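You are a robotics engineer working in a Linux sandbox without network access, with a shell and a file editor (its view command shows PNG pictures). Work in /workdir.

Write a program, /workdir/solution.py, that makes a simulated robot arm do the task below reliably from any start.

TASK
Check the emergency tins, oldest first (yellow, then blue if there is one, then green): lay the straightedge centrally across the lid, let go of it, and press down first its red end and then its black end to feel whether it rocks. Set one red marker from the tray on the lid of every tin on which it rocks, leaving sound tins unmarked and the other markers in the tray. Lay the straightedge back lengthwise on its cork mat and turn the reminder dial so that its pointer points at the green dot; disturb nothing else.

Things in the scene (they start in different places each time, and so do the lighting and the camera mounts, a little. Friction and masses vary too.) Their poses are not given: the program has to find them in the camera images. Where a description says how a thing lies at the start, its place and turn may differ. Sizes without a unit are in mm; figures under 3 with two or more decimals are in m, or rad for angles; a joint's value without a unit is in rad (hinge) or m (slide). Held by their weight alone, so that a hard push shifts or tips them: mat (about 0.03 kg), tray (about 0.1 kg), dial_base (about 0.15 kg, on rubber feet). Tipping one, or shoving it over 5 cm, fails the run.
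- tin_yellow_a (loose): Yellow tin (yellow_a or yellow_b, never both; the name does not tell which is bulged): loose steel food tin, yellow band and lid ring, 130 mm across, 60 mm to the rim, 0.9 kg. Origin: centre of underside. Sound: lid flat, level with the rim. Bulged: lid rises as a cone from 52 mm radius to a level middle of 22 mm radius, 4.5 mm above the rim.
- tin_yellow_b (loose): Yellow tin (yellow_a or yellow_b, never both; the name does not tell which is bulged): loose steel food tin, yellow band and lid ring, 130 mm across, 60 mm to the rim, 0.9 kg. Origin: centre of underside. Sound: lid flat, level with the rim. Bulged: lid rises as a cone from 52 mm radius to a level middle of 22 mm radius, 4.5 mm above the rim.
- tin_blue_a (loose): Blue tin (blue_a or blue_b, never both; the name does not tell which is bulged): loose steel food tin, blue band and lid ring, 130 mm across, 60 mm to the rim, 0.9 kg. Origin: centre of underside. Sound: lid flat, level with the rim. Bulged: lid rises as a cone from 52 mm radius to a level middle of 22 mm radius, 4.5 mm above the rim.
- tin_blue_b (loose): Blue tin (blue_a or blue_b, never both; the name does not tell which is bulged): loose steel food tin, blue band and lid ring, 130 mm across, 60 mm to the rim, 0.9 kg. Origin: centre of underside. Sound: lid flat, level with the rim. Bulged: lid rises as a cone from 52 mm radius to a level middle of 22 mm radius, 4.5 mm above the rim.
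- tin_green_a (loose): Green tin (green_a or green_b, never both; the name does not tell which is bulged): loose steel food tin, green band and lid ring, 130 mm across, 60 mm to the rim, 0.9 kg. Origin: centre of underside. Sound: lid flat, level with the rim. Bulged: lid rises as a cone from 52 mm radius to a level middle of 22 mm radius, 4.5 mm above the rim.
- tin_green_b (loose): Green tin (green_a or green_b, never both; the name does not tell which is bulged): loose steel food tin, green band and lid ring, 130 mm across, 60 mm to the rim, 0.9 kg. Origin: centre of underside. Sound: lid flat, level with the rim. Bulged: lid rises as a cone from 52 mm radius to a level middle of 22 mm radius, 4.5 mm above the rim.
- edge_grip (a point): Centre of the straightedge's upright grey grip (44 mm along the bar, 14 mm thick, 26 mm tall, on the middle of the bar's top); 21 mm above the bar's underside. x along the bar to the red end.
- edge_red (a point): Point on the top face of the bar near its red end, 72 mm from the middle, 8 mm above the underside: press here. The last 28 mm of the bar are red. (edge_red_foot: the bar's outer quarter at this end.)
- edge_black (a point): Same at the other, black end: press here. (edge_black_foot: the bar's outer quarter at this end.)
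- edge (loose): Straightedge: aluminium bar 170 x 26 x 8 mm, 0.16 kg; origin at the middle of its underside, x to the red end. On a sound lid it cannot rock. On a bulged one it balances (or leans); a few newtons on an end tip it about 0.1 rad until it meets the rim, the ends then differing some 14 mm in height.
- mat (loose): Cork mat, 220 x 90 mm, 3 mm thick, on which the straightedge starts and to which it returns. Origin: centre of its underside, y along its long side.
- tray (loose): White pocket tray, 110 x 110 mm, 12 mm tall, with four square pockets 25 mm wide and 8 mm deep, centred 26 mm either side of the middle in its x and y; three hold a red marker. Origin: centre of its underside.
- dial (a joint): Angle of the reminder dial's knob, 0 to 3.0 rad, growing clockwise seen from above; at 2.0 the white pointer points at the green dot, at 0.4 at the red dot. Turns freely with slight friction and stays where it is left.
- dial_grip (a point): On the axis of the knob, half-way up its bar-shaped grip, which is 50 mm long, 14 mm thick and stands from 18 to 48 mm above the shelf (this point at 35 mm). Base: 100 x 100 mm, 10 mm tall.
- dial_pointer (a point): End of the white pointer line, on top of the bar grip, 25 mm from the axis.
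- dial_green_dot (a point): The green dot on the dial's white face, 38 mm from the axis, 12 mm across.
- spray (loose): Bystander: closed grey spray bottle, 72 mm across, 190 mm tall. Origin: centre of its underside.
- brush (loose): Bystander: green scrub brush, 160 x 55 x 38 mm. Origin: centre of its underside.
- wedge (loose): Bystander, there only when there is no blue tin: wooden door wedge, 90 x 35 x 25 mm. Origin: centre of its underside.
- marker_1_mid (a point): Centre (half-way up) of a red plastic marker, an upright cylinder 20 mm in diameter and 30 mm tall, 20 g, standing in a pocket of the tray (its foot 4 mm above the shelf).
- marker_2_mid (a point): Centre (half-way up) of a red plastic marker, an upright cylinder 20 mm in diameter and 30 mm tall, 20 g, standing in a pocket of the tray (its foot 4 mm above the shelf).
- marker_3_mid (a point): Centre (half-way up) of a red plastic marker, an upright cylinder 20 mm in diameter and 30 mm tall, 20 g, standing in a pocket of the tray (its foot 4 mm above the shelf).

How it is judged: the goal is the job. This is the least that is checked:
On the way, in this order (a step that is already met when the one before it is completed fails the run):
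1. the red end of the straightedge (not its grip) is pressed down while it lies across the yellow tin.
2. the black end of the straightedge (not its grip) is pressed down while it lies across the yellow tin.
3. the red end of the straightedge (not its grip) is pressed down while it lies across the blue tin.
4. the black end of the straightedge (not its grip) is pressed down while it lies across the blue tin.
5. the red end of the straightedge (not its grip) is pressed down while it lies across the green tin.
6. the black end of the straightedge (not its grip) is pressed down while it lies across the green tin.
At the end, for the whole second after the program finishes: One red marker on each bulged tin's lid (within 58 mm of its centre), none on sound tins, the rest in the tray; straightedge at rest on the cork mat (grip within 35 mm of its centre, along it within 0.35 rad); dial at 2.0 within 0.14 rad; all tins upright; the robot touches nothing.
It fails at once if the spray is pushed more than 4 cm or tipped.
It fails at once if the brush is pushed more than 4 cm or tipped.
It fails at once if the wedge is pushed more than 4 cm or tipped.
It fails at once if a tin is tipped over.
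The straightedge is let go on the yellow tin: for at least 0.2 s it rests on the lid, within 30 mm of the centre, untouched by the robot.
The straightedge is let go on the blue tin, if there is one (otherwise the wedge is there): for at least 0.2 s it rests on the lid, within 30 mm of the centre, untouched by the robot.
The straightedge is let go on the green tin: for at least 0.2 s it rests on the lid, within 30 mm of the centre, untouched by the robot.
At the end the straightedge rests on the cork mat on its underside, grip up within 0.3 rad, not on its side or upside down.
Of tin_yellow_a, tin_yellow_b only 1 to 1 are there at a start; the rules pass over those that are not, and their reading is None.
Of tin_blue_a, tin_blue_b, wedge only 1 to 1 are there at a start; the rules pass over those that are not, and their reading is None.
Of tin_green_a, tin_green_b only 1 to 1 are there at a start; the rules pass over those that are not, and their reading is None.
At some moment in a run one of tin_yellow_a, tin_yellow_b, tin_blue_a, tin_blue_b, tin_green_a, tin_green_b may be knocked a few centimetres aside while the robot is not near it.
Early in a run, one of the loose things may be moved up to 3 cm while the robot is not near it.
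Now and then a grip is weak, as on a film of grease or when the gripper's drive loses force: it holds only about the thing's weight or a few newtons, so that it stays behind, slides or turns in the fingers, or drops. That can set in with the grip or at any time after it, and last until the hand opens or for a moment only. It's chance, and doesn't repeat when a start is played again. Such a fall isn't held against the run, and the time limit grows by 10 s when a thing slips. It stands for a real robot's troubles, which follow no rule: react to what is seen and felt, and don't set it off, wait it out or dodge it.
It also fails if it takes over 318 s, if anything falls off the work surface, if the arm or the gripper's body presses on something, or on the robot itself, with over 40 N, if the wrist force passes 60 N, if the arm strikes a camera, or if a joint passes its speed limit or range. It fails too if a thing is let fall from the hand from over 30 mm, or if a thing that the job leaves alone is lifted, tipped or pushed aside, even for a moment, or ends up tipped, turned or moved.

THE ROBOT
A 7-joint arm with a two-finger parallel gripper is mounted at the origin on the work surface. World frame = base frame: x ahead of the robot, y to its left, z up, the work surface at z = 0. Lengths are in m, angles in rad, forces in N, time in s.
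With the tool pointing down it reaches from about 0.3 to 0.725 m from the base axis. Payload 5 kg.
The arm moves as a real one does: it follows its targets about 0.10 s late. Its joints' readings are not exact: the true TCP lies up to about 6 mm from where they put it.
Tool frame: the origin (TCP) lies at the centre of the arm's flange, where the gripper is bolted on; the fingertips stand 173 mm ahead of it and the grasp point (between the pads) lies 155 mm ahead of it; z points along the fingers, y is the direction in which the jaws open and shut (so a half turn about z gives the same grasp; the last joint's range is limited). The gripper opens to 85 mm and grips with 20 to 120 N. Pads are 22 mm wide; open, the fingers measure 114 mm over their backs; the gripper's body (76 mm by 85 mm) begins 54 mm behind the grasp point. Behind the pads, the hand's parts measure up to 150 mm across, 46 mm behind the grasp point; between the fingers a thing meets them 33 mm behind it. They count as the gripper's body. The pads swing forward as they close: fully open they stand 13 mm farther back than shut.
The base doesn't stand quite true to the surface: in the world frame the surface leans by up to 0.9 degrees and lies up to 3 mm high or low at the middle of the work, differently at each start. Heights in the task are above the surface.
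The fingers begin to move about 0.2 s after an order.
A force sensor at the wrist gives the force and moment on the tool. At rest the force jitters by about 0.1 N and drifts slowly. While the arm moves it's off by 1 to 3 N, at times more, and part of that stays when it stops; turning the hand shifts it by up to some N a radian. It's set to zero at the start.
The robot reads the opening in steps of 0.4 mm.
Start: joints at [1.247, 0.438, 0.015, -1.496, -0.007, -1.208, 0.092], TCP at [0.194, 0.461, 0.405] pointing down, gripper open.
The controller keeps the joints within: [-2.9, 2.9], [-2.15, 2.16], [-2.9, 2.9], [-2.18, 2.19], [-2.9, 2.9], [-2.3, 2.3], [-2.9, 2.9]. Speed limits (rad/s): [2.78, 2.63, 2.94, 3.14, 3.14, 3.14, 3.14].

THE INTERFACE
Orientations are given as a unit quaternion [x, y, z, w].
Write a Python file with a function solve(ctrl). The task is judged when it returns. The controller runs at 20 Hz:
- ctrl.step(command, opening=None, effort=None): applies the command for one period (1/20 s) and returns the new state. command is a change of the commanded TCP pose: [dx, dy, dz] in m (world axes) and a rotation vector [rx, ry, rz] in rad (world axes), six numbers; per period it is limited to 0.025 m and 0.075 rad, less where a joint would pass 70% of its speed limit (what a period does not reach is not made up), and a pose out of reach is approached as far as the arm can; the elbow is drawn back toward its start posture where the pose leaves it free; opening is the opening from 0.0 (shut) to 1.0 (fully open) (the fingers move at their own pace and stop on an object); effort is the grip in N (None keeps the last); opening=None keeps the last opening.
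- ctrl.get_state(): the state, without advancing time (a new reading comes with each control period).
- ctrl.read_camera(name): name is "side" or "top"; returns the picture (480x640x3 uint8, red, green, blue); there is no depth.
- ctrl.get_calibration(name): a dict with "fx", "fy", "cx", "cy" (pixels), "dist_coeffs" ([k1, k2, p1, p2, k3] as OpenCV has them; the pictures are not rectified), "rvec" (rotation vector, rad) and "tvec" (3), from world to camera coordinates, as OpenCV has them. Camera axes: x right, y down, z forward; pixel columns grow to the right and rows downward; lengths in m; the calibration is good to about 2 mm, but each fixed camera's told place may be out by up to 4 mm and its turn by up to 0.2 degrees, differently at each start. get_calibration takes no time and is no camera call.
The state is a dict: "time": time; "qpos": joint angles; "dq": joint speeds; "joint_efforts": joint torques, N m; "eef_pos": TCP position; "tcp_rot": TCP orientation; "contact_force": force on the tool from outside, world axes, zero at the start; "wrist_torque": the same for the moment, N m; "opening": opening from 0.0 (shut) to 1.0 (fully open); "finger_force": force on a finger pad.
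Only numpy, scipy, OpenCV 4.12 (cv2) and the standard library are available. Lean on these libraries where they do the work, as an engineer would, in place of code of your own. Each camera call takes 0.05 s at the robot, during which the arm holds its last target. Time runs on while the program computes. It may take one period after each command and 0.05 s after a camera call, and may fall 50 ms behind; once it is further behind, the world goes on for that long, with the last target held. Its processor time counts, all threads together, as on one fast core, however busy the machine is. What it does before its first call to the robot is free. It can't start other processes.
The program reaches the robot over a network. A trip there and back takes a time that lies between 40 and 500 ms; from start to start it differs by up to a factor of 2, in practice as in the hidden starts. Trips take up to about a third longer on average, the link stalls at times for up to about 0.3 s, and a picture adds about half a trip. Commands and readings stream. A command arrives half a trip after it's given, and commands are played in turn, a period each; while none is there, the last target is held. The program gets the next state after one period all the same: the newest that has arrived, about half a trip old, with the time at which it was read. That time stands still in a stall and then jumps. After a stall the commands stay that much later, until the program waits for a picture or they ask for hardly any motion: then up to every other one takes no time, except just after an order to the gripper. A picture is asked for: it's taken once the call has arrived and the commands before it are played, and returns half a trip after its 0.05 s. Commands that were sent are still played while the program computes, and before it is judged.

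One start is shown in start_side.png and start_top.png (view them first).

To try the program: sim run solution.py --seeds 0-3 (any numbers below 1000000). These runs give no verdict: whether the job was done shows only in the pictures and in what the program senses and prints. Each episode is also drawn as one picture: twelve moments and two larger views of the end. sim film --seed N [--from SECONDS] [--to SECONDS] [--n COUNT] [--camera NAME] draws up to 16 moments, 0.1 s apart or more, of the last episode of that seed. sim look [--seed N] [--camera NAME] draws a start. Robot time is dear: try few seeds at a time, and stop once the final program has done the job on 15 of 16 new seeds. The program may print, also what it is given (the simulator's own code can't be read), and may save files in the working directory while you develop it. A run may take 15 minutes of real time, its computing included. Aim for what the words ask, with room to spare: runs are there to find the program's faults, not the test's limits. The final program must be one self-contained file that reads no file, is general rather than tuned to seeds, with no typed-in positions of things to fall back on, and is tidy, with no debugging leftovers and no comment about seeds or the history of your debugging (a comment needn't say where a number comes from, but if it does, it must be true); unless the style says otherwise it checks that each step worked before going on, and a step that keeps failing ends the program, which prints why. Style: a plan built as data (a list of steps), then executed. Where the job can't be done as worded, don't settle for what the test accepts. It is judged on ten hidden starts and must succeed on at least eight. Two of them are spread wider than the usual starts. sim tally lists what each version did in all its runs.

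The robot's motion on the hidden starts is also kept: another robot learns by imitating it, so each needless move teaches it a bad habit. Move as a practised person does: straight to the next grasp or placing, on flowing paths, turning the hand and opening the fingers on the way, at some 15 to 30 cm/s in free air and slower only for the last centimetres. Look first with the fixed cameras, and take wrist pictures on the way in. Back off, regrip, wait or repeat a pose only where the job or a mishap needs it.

```bash
cd /workdir; ls -la; sim --help; sim run --help; nproc; python3 -V
```

View /workdir/start_side.png

View /workdir/start_top.png

```text
total 808
drwxr-xr-x  3 agent agent   4096 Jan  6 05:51 .
drwxr-xr-x 23 root  root    4096 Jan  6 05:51 ..
drwxr-xr-x  2 agent agent   4096 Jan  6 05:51 pics
-rw-r--r--  1 agent agent 405580 Jan  1  1970 start_side.png
-rw-r--r--  1 agent agent 401791 Jan  1  1970 start_top.png
usage: sim [-h] {run,look,film,tally} ...

positional arguments:
  {run,look,film,tally}

options:
  -h, --help            show this help message and exit
usage: sim run [-h] [--seeds SEEDS] [--film] program

positional arguments:
  program

options:
  -h, --help     show this help message and exit
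  --seeds SEEDS
  --film
4
Python 3.13.15
```

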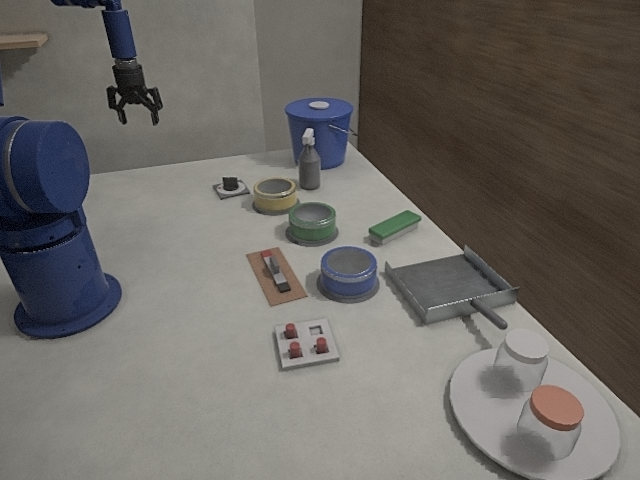

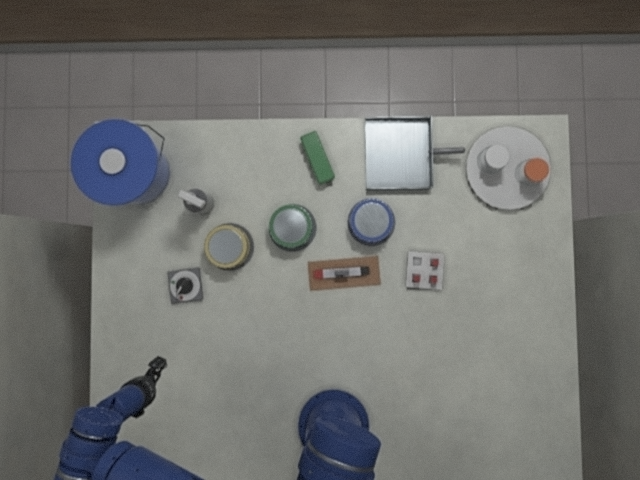

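```bash
cd /workdir; sim look --help; sim film --help; sim tally; for s in 0 1 2 3 4 5; do sim look --seed $s; done; ls -la pics . ; python3 -c "import scipy,cv2,numpy;print(scipy.__version__,numpy.__version__)"; python3 -c "import matplotlib"
```

```text
usage: sim look [-h] [--seed SEED] [--camera CAMERA]

options:
  -h, --help       show this help message and exit
  --seed SEED
  --camera CAMERA
usage: sim film [-h] [--seed SEED] [--from START] [--to STOP] [--n N]
                [--camera CAMERA]

options:
  -h, --help       show this help message and exit
  --seed SEED
  --from START
  --to STOP
  --n N
  --camera CAMERA
no runs yet
picture: /workdir/pics/look_1.png
picture: /workdir/pics/look_2.png
picture: /workdir/pics/look_3.png
picture: /workdir/pics/look_4.png
picture: /workdir/pics/look_5.png
picture: /workdir/pics/look_6.png
.:
total 808
drwxr-xr-x  3 agent agent   4096 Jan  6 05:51 .
drwxr-xr-x 23 root  root    4096 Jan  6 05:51 ..
drwxr-xr-x  2 agent agent   4096 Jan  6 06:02 pics
-rw-r--r--  1 agent agent 405580 Jan  1  1970 start_side.png
-rw-r--r--  1 agent agent 401791 Jan  1  1970 start_top.png

pics:
total 2356
drwxr-xr-x 2 agent agent   4096 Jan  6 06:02 .
drwxr-xr-x 3 agent agent   4096 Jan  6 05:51 ..
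-rw-r--r-- 1 agent agent 405102 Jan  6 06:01 look_1.png
-rw-r--r-- 1 agent agent 389780 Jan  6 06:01 look_2.png
-rw-r--r-- 1 agent agent 398748 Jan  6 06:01 look_3.png
-rw-r--r-- 1 agent agent 400157 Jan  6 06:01 look_4.png
-rw-r--r-- 1 agent agent 400586 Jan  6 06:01 look_5.png
-rw-r--r-- 1 agent agent 400840 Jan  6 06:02 look_6.png
1.16.1 2.3.5
Traceback (most recent call last):
  File "<string>", line 1, in <module>
    import matplotlib
ModuleNotFoundError: No module named 'matplotlib'
```

```bash
cd /workdir; mkdir -p dev data; python3 -c "
import cv2,numpy as np
I=[cv2.imread(f'pics/look_{i}.png') for i in range(1,7)]
print(I[0].shape)
cv2.imwrite('dev/m.png',np.vstack([np.hstack(I[:3]),np.hstack(I[3:])]))"
```

View /workdir/dev/m.png

```text
(480, 640, 3)
```

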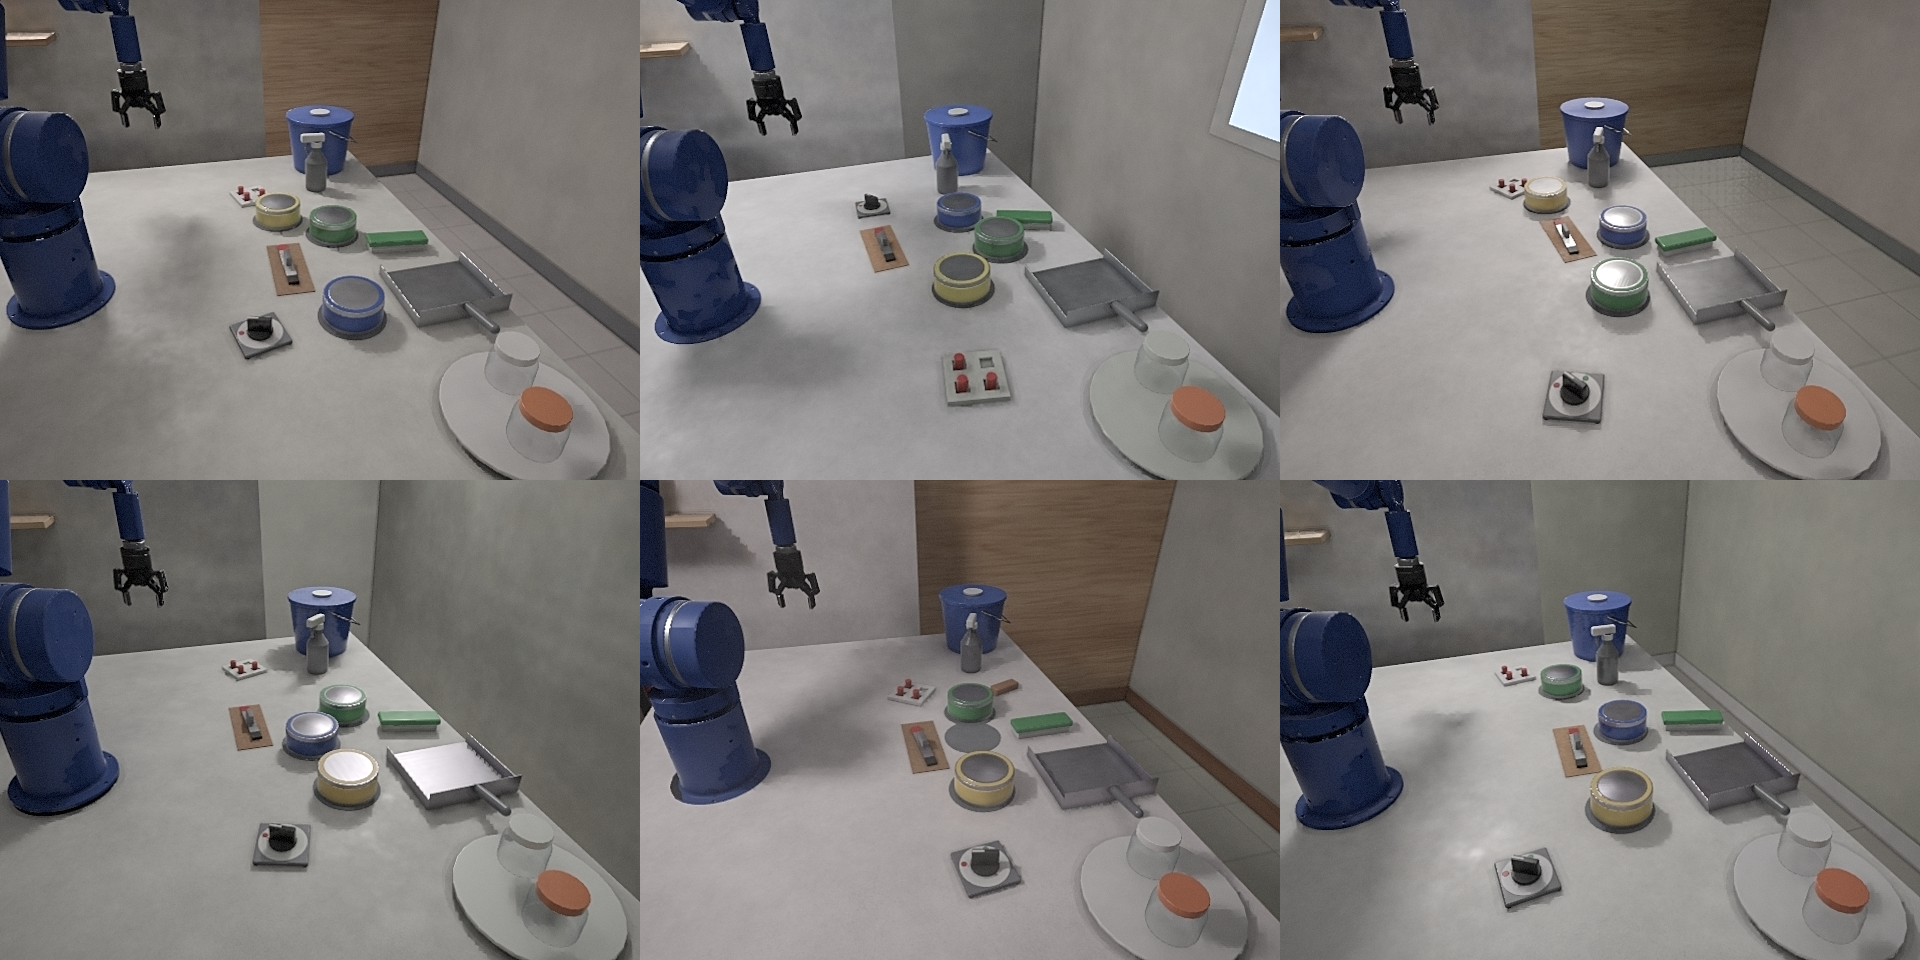

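```bash
cd /workdir; cat > dev/cap.py <<'E'
import numpy as np, pickle, os, time
def solve(ctrl):
    d={'state':ctrl.get_state()}
    for n in ('top','side'):
        d[n]=[ctrl.read_camera(n) for _ in range(2)]; d['cal_'+n]=ctrl.get_calibration(n)
    k='%08d'%(int(abs(d['cal_top']['tvec'][0])*1e9)%10**8)
    pickle.dump(d,open(f'/workdir/data/c_{k}.pkl','wb'))
    print(k,d['state'],d['cal_top'],d['cal_side'],ctrl.get_state()['time'])
E
time sim run dev/cap.py --seeds 0-1; ls data
```

```text
seed 0: ran (1.83 s)
  peaks (forces smoothed over 0.04 s; joint_speed as a share of its limit): {'wrist_N': 0.06, 'joint_speed': 0.0}
  printed:
    03732497 {'time': 0.0, 'qpos': array([ 1.24729566,  0.43814488,  0.01509629, -1.49680523, -0.00671642,
           -1.20800908,  0.09170942]), 'dq': array([-1.09705976e-03, -2.74116541e-04, -1.00390020e-03,  1.39888654e-04,
            5.84679402e-04,  2.09253145e-03,  6.13469913e-05]), 'joint_efforts': array([-4.68232939e-02, -7.21606198e+01, -3.59080793e+00,  1.87613314e+01,
           -1.09714204e+00, -4.21808166e-02,  7.92482000e-03]), 'eef_pos': array([0.19405302, 0.46064571, 0.40417267]), 'tcp_rot': array([ 8.33128391e-01,  5.53079241e-01, -5.52597360e-04,  3.61986980e-04]), 'contact_force': array([0., 0., 0.]), 'wrist_torque': array([-0.00337024, -0.00217999, -0.00506937]), 'finger_force': 0.0, 'opening': 1.0008196721311475} {'fx': 512.8251268354531, 'fy': 512.8251268354531, 'cx': 323.4186071670641, 'cy': 228.0383293069148, 'dist_coeffs': array([0.00116621, 0.        , 0.        , 0.        , 0.        ]), 'rvec': array([ 2.17903261, -2.19249155,  0.06224544]), 'tvec': array([0.0037325 , 0.58770937, 1.54870792])} {'fx': 453.33454930448397, 'fy': 453.33454930448397, 'cx': 315.0401937952762, 'cy': 237.71117797106623, 'dist_coeffs': array([0.0211014, 0.       , 0.       , 0.       , 0.       ]), 'rvec': array([ 2.08324619, -0.29693163,  0.1793232 ]), 'tvec': array([-0.56492946,  0.1347315 ,  1.02641361])} 0.5083
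seed 1: ran (1.83 s)
  peaks (forces smoothed over 0.04 s; joint_speed as a share of its limit): {'wrist_N': 0.04, 'joint_speed': 0.0}
  printed:
    25479321 {'time': 0.0, 'qpos': array([ 1.24731297,  0.43814173,  0.01509022, -1.49681523, -0.0067125 ,
           -1.20799675,  0.09169761]), 'dq': array([-1.02148871e-03, -6.93672670e-05,  1.34266382e-03,  7.83148360e-04,
            9.57018561e-04,  1.41099294e-03,  2.94057391e-04]), 'joint_efforts': array([-7.21533588e-01, -5.24282452e+01, -3.68230305e+00,  1.89027693e+01,
           -1.12110276e+00, -1.91273466e-03,  7.82468670e-03]), 'eef_pos': array([0.19404621, 0.46064672, 0.4041712 ]), 'tcp_rot': array([ 8.33122229e-01,  5.53088527e-01, -5.50810714e-04,  3.59868857e-04]), 'contact_force': array([0., 0., 0.]), 'wrist_torque': array([ 0.00500251, -0.0114455 ,  0.00338627]), 'finger_force': 0.0, 'opening': 1.0008196721311475} {'fx': 512.8251268354531, 'fy': 512.8251268354531, 'cx': 323.4186071670641, 'cy': 228.0383293069148, 'dist_coeffs': array([0.00116621, 0.        , 0.        , 0.        , 0.        ]), 'rvec': array([ 2.16921865, -2.21364003,  0.06400919]), 'tvec': array([0.02547932, 0.58515522, 1.57247959])} {'fx': 453.33454930448397, 'fy': 453.33454930448397, 'cx': 315.0401937952762, 'cy': 237.71117797106623, 'dist_coeffs': array([0.0211014, 0.       , 0.       , 0.       , 0.       ]), 'rvec': array([ 2.09987146, -0.34272664,  0.14284922]), 'tvec': array([-0.55255217,  0.16483149,  1.02721878])} 0.5083
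2 run
c_03732497.pkl
c_25479321.pkl

real	0m2.953s
user	0m0.018s
sys	0m0.013s
```

```bash
cd /workdir; sed -i "s/print(k,.*/print('KEY',k,ctrl.get_state()['time'])/" dev/cap.py; sim run dev/cap.py --seeds 0-39 > dev/cap.log; python3 - <<'E'
import re,os
t=open('/workdir/dev/cap.log').read()
for s,k,tt in re.findall(r'seed (\d+):.*?KEY (\d+) (\S+)',t,re.S):
    os.rename(f'/workdir/data/c_{k}.pkl',f'/workdir/data/s{s}.pkl'); print(s,tt,end='; ')
E
cat > dev/util.py <<'E'
import numpy as np,cv2,pickle
def load(s): return pickle.load(open(f'/workdir/data/s{s}.pkl','rb'))
def proj(c,P):
    K=np.array([[c['fx'],0,c['cx']],[0,c['fy'],c['cy']],[0,0,1]])
    return cv2.projectPoints(np.asarray(P,float).reshape(-1,3),c['rvec'],c['tvec'],K,c['dist_coeffs'])[0].reshape(-1,2)
def ortho(img,c,z,x0=.25,x1=.85,y0=-.55,y1=.55,res=.002):
    X,Y=np.meshgrid(np.arange(x1,x0,-res),np.arange(y1,y0,-res),indexing='ij')
    uv=proj(c,np.stack([X,Y,X*0+z],-1)).reshape(*X.shape,2).astype('f4')
    return cv2.remap(img,uv,None,cv2.INTER_CUBIC)
def grid(I,n,f):
    I=list(I)
    while len(I)%n: I.append(I[0]*0)
    cv2.imwrite(f,np.vstack([np.hstack(I[i:i+n]) for i in range(0,len(I),n)])[...,::-1])
E
cd dev; python3 -c "
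from util import *
grid([ortho(load(s)['top'][0],load(s)['cal_top'],0.0) for s in range(15)],3,'m.png')
for s in range(4):
  for n in ('top','side'):
    c=load(s)['cal_'+n];print(n,-cv2.Rodrigues(c['rvec'])[0].T@c['tvec'])
"
```

View /workdir/dev/m.png

```text
0 0.5083; 1 0.5083; 2 0.5417; 3 0.5417; 4 0.5917; 5 0.475; 6 0.575; 7 0.6667; 8 0.5083; 9 0.5417; 10 0.4833; 11 0.6333; 12 0.475; 13 0.5333; 14 0.6; 15 0.5917; 16 0.55; 17 0.5833; 18 0.5167; 19 0.5; 20 0.475; 21 0.65; 22 0.55; 23 0.525; 24 0.6; 25 0.625; 26 0.475; 27 0.5083; 28 0.7; 29 0.4667; 30 0.6333; 31 0.4583; 32 0.5333; 33 0.5667; 34 0.4583; 35 0.6333; 36 0.5667; 37 0.5417; 38 0.7083; 39 0.525; top [ 0.48791759 -0.01016858  1.58295467]
side [ 0.3063992  -0.94370864  0.63746082]
top [0.49239943 0.01418414 1.60408526]
side [ 0.31393154 -0.92327518  0.66081137]
top [0.47791153 0.01406524 1.60536167]
side [ 0.29969527 -0.92811608  0.66717302]
top [0.47150372 0.00692034 1.60365953]
side [ 0.27634473 -0.91916552  0.63162247]
```

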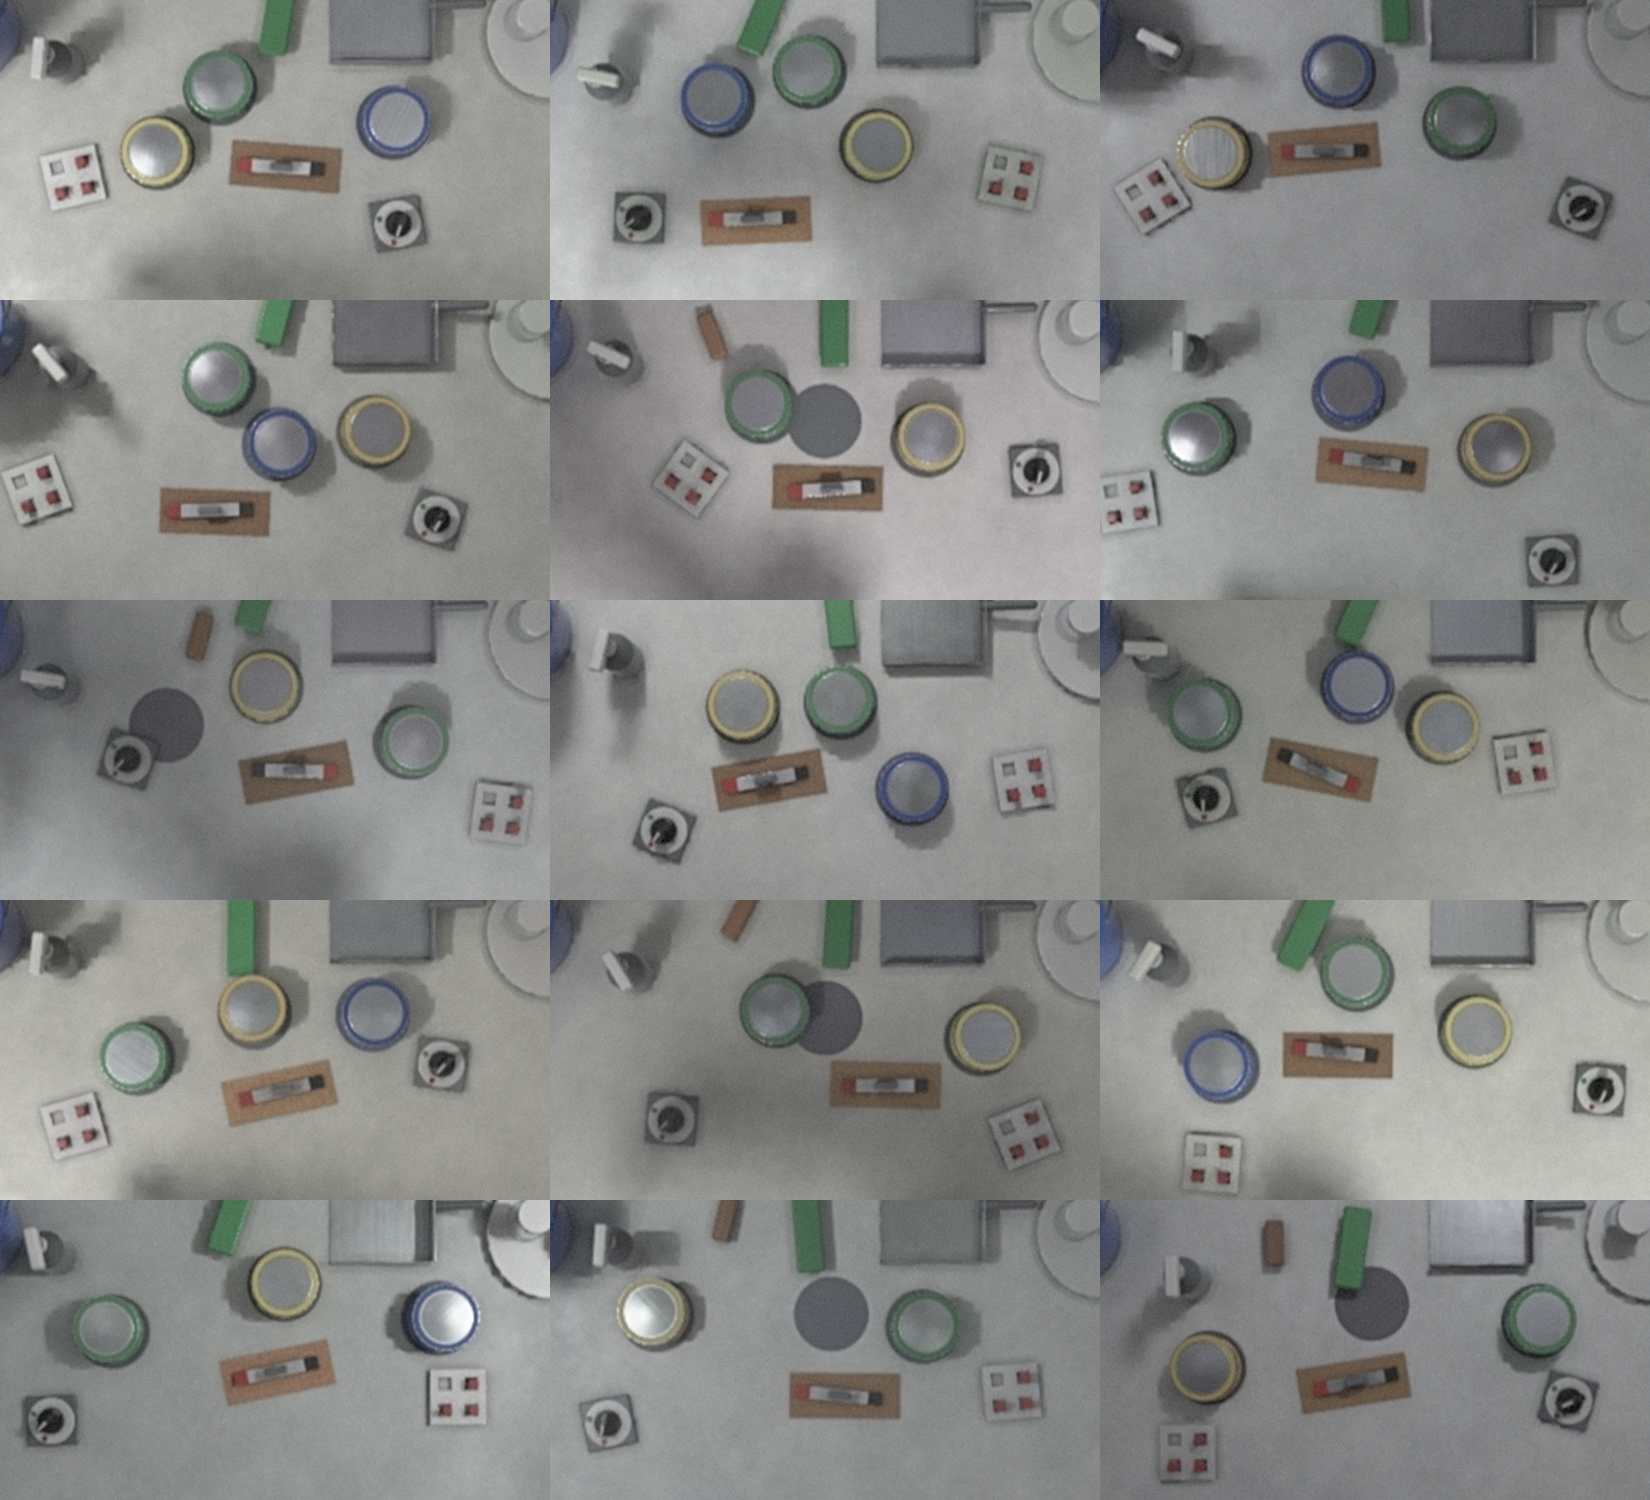

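```bash
cd /workdir/dev; python3 -c "
from util import *
grid([ortho(load(s)['top'][0],load(s)['cal_top'],0.0,.2,.85,-.62,.62,.003) for s in range(15,40)],4,'m.png')
I=[]
for s,(x,y),z in [(0,(.40,-.245),.02),(1,(.415,.37),.02),(2,(.435,-.41),.02),(10,(.41,.305),.02),(0,(.495,.405),.02),(1,(.495,-.37),.02),(0,(.515,-.015),.01),(0,(.545,.235),.06)]:
  d=load(s)
  for n in ('top','side'):
    u,v=proj(d['cal_'+n],[x,y,z])[0]; w=70 if n=='top' else 100
    I.append(cv2.resize(cv2.getRectSubPix(d[n][0],(w,w),(round(u)+.5,round(v)+.5)),(420,420),interpolation=cv2.INTER_CUBIC))
grid(I,4,'z.png')
d=load(0);print(np.std(d['top'][0].astype(float)-d['top'][1])/1.41)
"
```

View /workdir/dev/m.png

View /workdir/dev/z.png

```text
2.489929262346121
```

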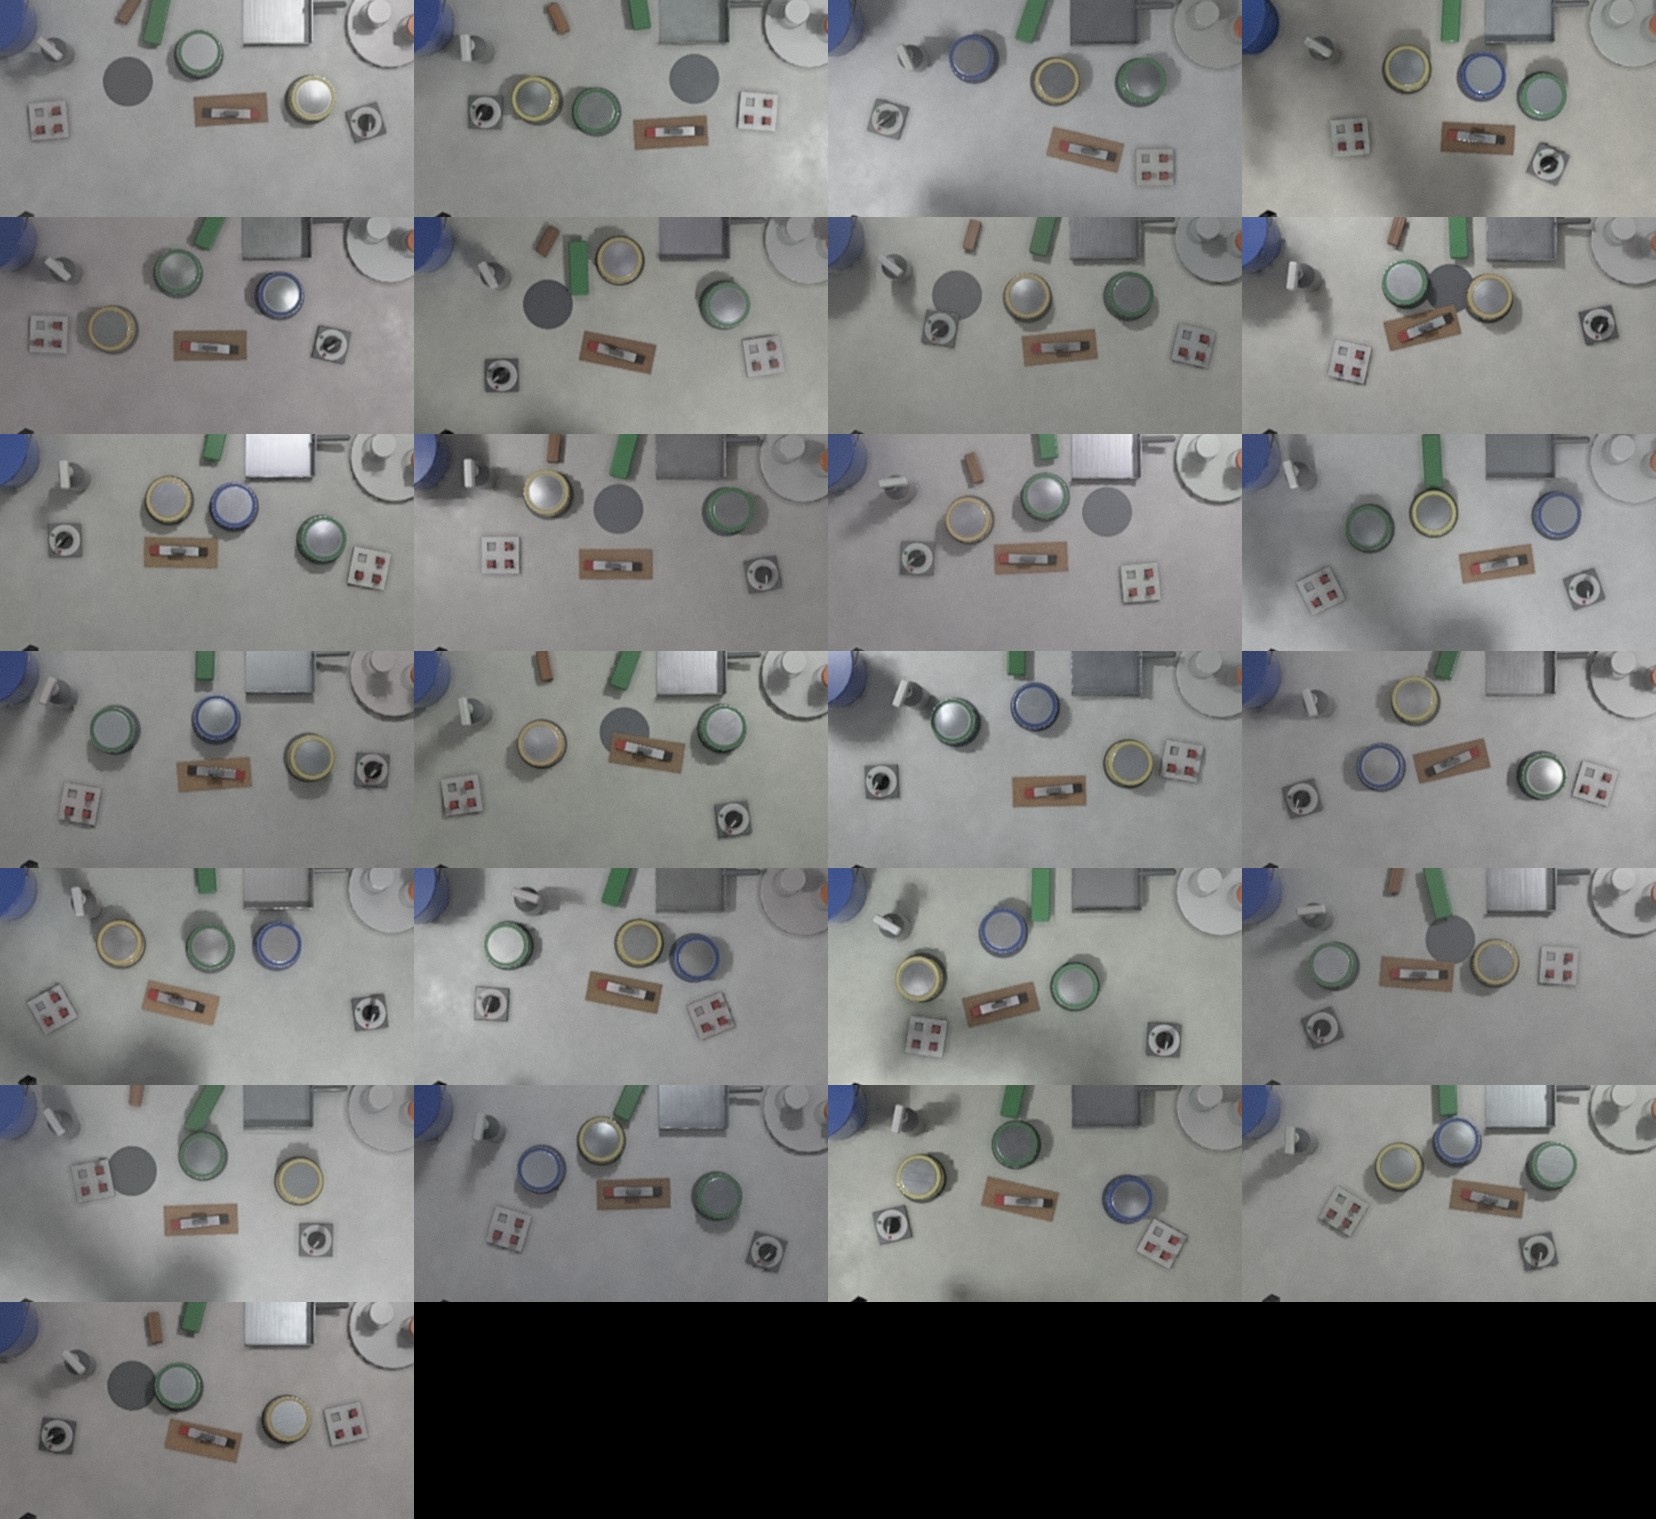

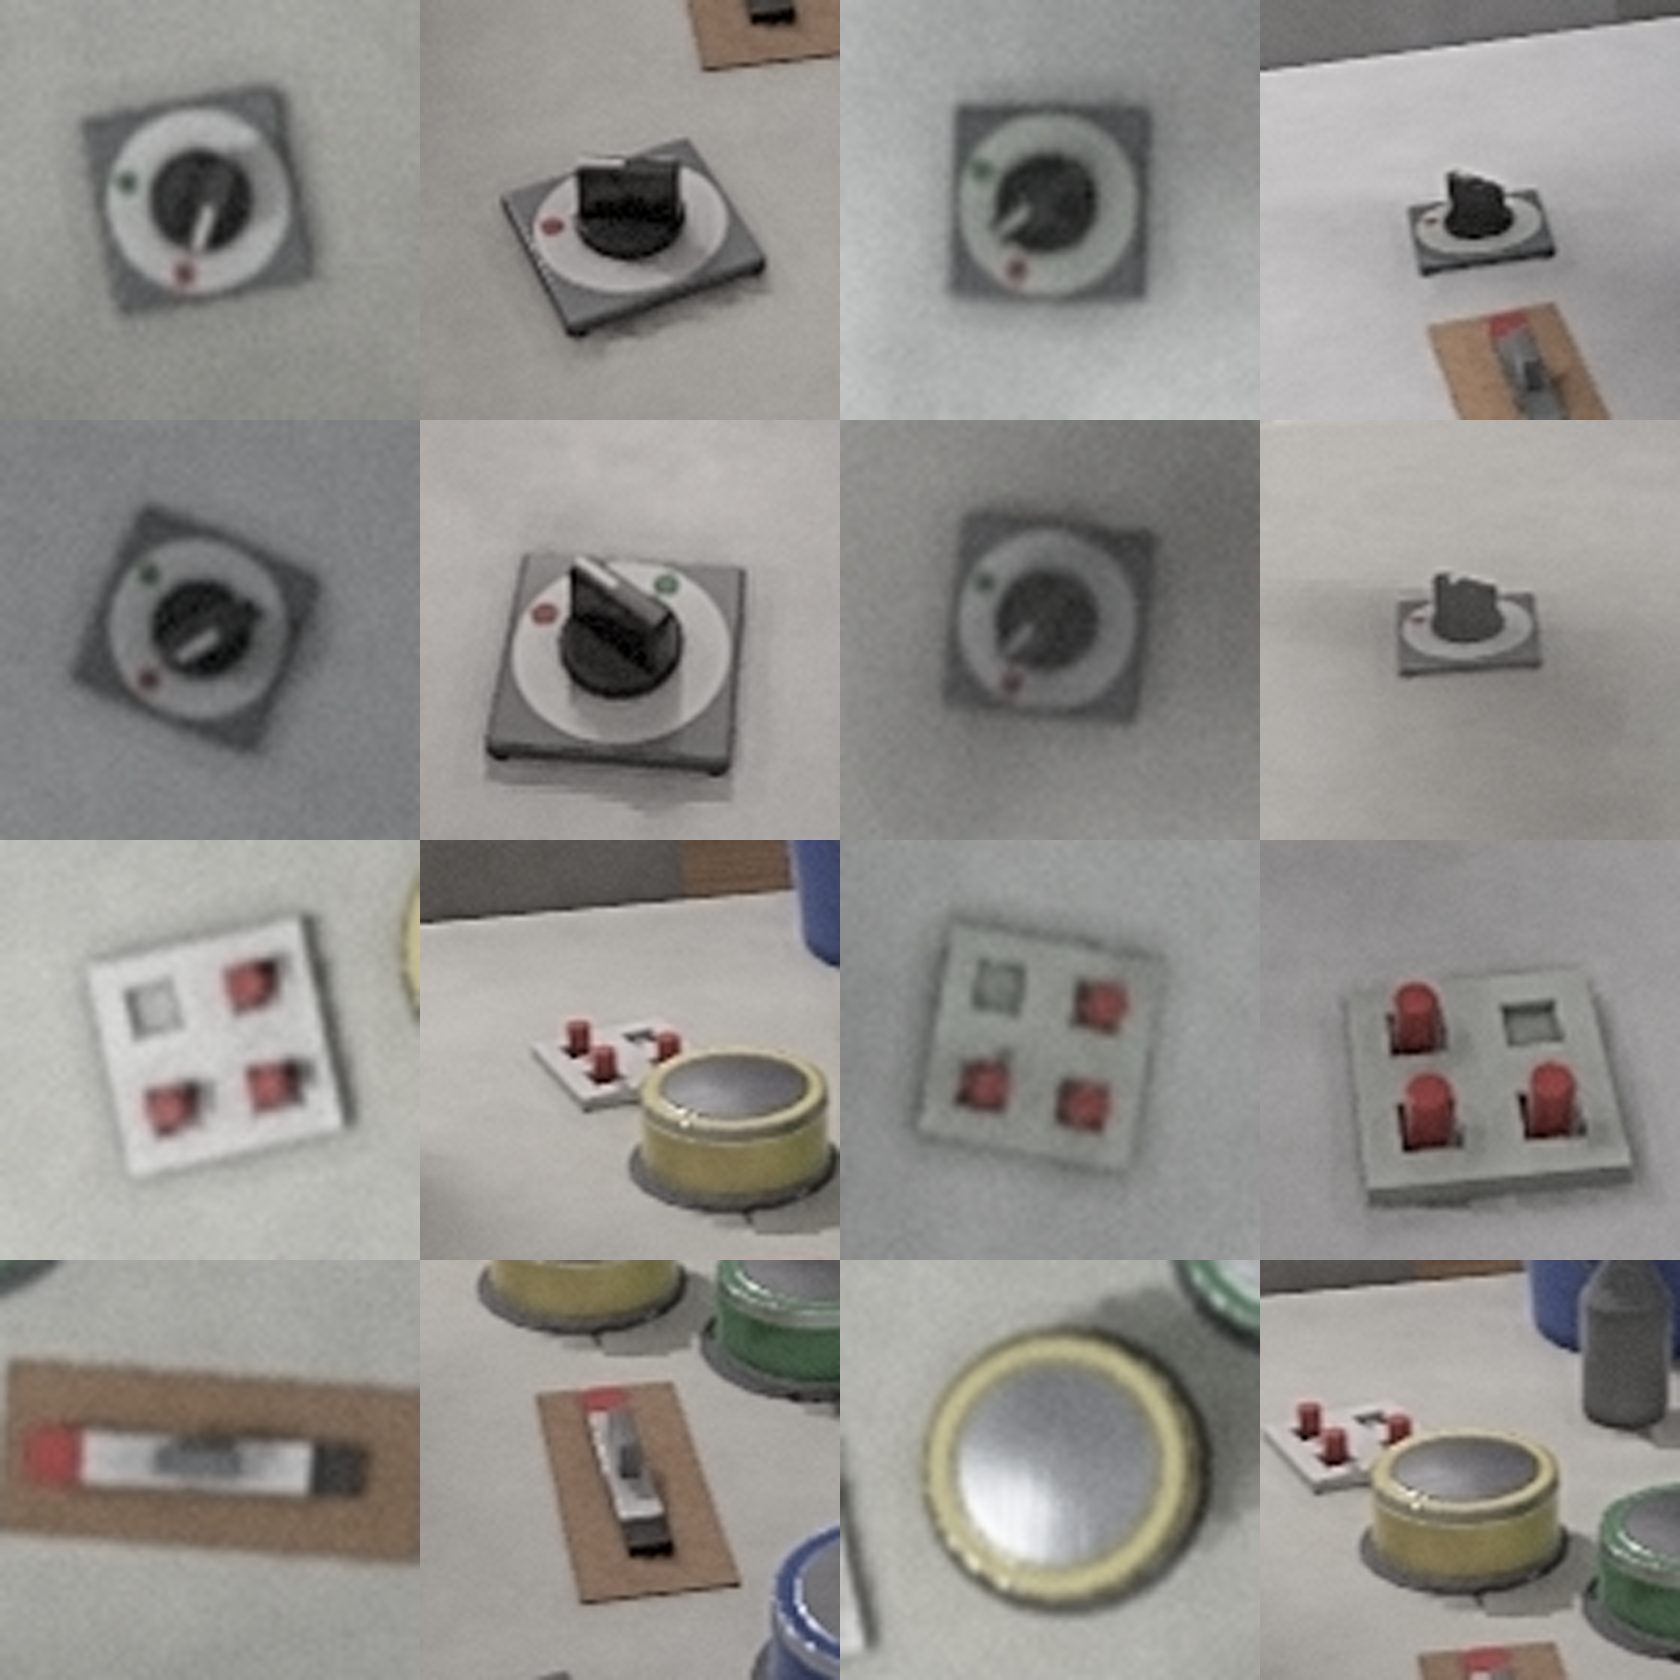

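```bash
cd /workdir/dev; python3 -c "
from util import *
d=load(0);c=d['cal_top']
R=cv2.Rodrigues(c['rvec'])[0];C=-R.T@c['tvec']
def bp(P,px,z):
    u,v=proj(c,P)[0];u=round(u)+.5+(px[0]-209.5)/6;v=round(v)+.5+(px[1]-209.5)/6
    r=R.T@[(u-c['cx'])/c['fx'],(v-c['cy'])/c['fy'],1];return C+r*(z-C[2])/r[2]
a=bp([.515,-.015,.01],(82,193),.011);b=bp([.515,-.015,.01],(312,207),.011);print((a+b)/2,np.arctan2(*(a-b)[1::-1]))
print(bp([.545,.235,.06],(215,206),.06))
"
cat > probe.py <<'E'
import numpy as np,pickle
from scipy.spatial.transform import Rotation as Ro
def solve(ctrl):
    L=[];I=[]
    s=ctrl.get_state(); p=s['eef_pos'].copy(); R=Ro.from_quat(s['tcp_rot']); tag=''
    def step(d=np.zeros(3),r=np.zeros(3),**k):
        nonlocal p,R,s
        s=ctrl.step(np.r_[d,r],**k);p=p+d;R=Ro.from_rotvec(r)*R;L.append((tag,p.copy(),s))
    def go(q,yaw,T,**k):
        n=int(T*20);D=np.array(q)+[0,0,.173]-p;r=(Ro.from_euler('xz',[np.pi,yaw])*R.inv()).as_rotvec()
        for w in np.diff((1-np.cos(np.linspace(0,np.pi,n+1)))/2): step(D*w,r*w,**k)
    def wait(T,**k):
        for _ in range(int(T*20)): step(**k)
    def pic(n): I.append((n,ctrl.read_camera('top'),ctrl.read_camera('side'),ctrl.get_state()))
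    def touch(v,F):
        f0=s['contact_force'][2]
        for _ in range(120):
            step(np.array([0,0,-v/20]))
            if s['contact_force'][2]-f0>F:break
    E=np.array([.516,-.014]);y=1.51;T=np.array([.546,.232])
    tag='go';go([*E,.06],y,3,opening=.5);wait(.5);pic('hover');go([*E,.021],y,.8)
    tag='close';wait(1.2,opening=0,effort=50);pic('grip');tag='carry'
    go([*E,.085],y,.8);y=2.2;go([*T,.10],y,1.5);wait(.5);pic('over');tag='lay';touch(.02,4);wait(.5)
    tag='open';wait(1,opening=.45);pic('open');u=np.array([np.cos(y),np.sin(y)])*.07
    for sg,v in((1,.01),(-1,.02)):
        tag='mv';go([*p[:2],.11],y,.6);go([*(T+sg*u),.11],y,.9,opening=0);go([*(T+sg*u),.083],y,.6);wait(.3)
        tag='press';touch(v,4);wait(.5);pic('press')
    tag='mv';go([*p[:2],.12],y,.6);go([.495,.405,.08],1,1.5,opening=.5);wait(.3);pic('tray');go([.495,.405,.12],1,.5);go([.4,-.245,.08],0,3);wait(.3);pic('dial')
    pickle.dump((L,I),open('/workdir/data/probe.pkl','wb'))
E
cd ..; sim run dev/probe.py --seeds 0; cd dev; python3 -c "
from util import *
np.set_printoptions(precision=2,suppress=True,linewidth=200)
L,I=pickle.load(open('../data/probe.pkl','rb'))
for i,(t,p,s) in enumerate(L[:430]):
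  if t in('press','lay') or i%3==0 or (t in('close','open') and i%2): print(t,'%.2f'%s['time'],'%.1f'%(p[2]*1e3-173),(s['eef_pos']-p)*1e3,s['contact_force'],'%.1f %.1f'%(s['opening']*85,s['finger_force']))
grid([x[k][60:400,80:560] for x in I for k in (1,2)],4,'m.png')
"
```

View /workdir/dev/m.png

```text
[ 0.51792728 -0.01163999  0.011     ] 1.5039789592103427
[0.54521262 0.23205535 0.06      ]
seed 0: stopped at 10.14 s: the force at the wrist passed 60 N (10.14 s)
  peaks (forces smoothed over 0.04 s; joint_speed as a share of its limit): {'wrist_N': 61.34, 'joint_speed': 0.29}
seed 0 drawn, picture: /workdir/pics/film_43_0.png
1 run
Traceback (most recent call last):
  File "<string>", line 4, in <module>
    L,I=pickle.load(open('../data/probe.pkl','rb'))
                    ~~~~^^^^^^^^^^^^^^^^^^^^^^^^^^
FileNotFoundError: [Errno 2] No such file or directory: '../data/probe.pkl'
```

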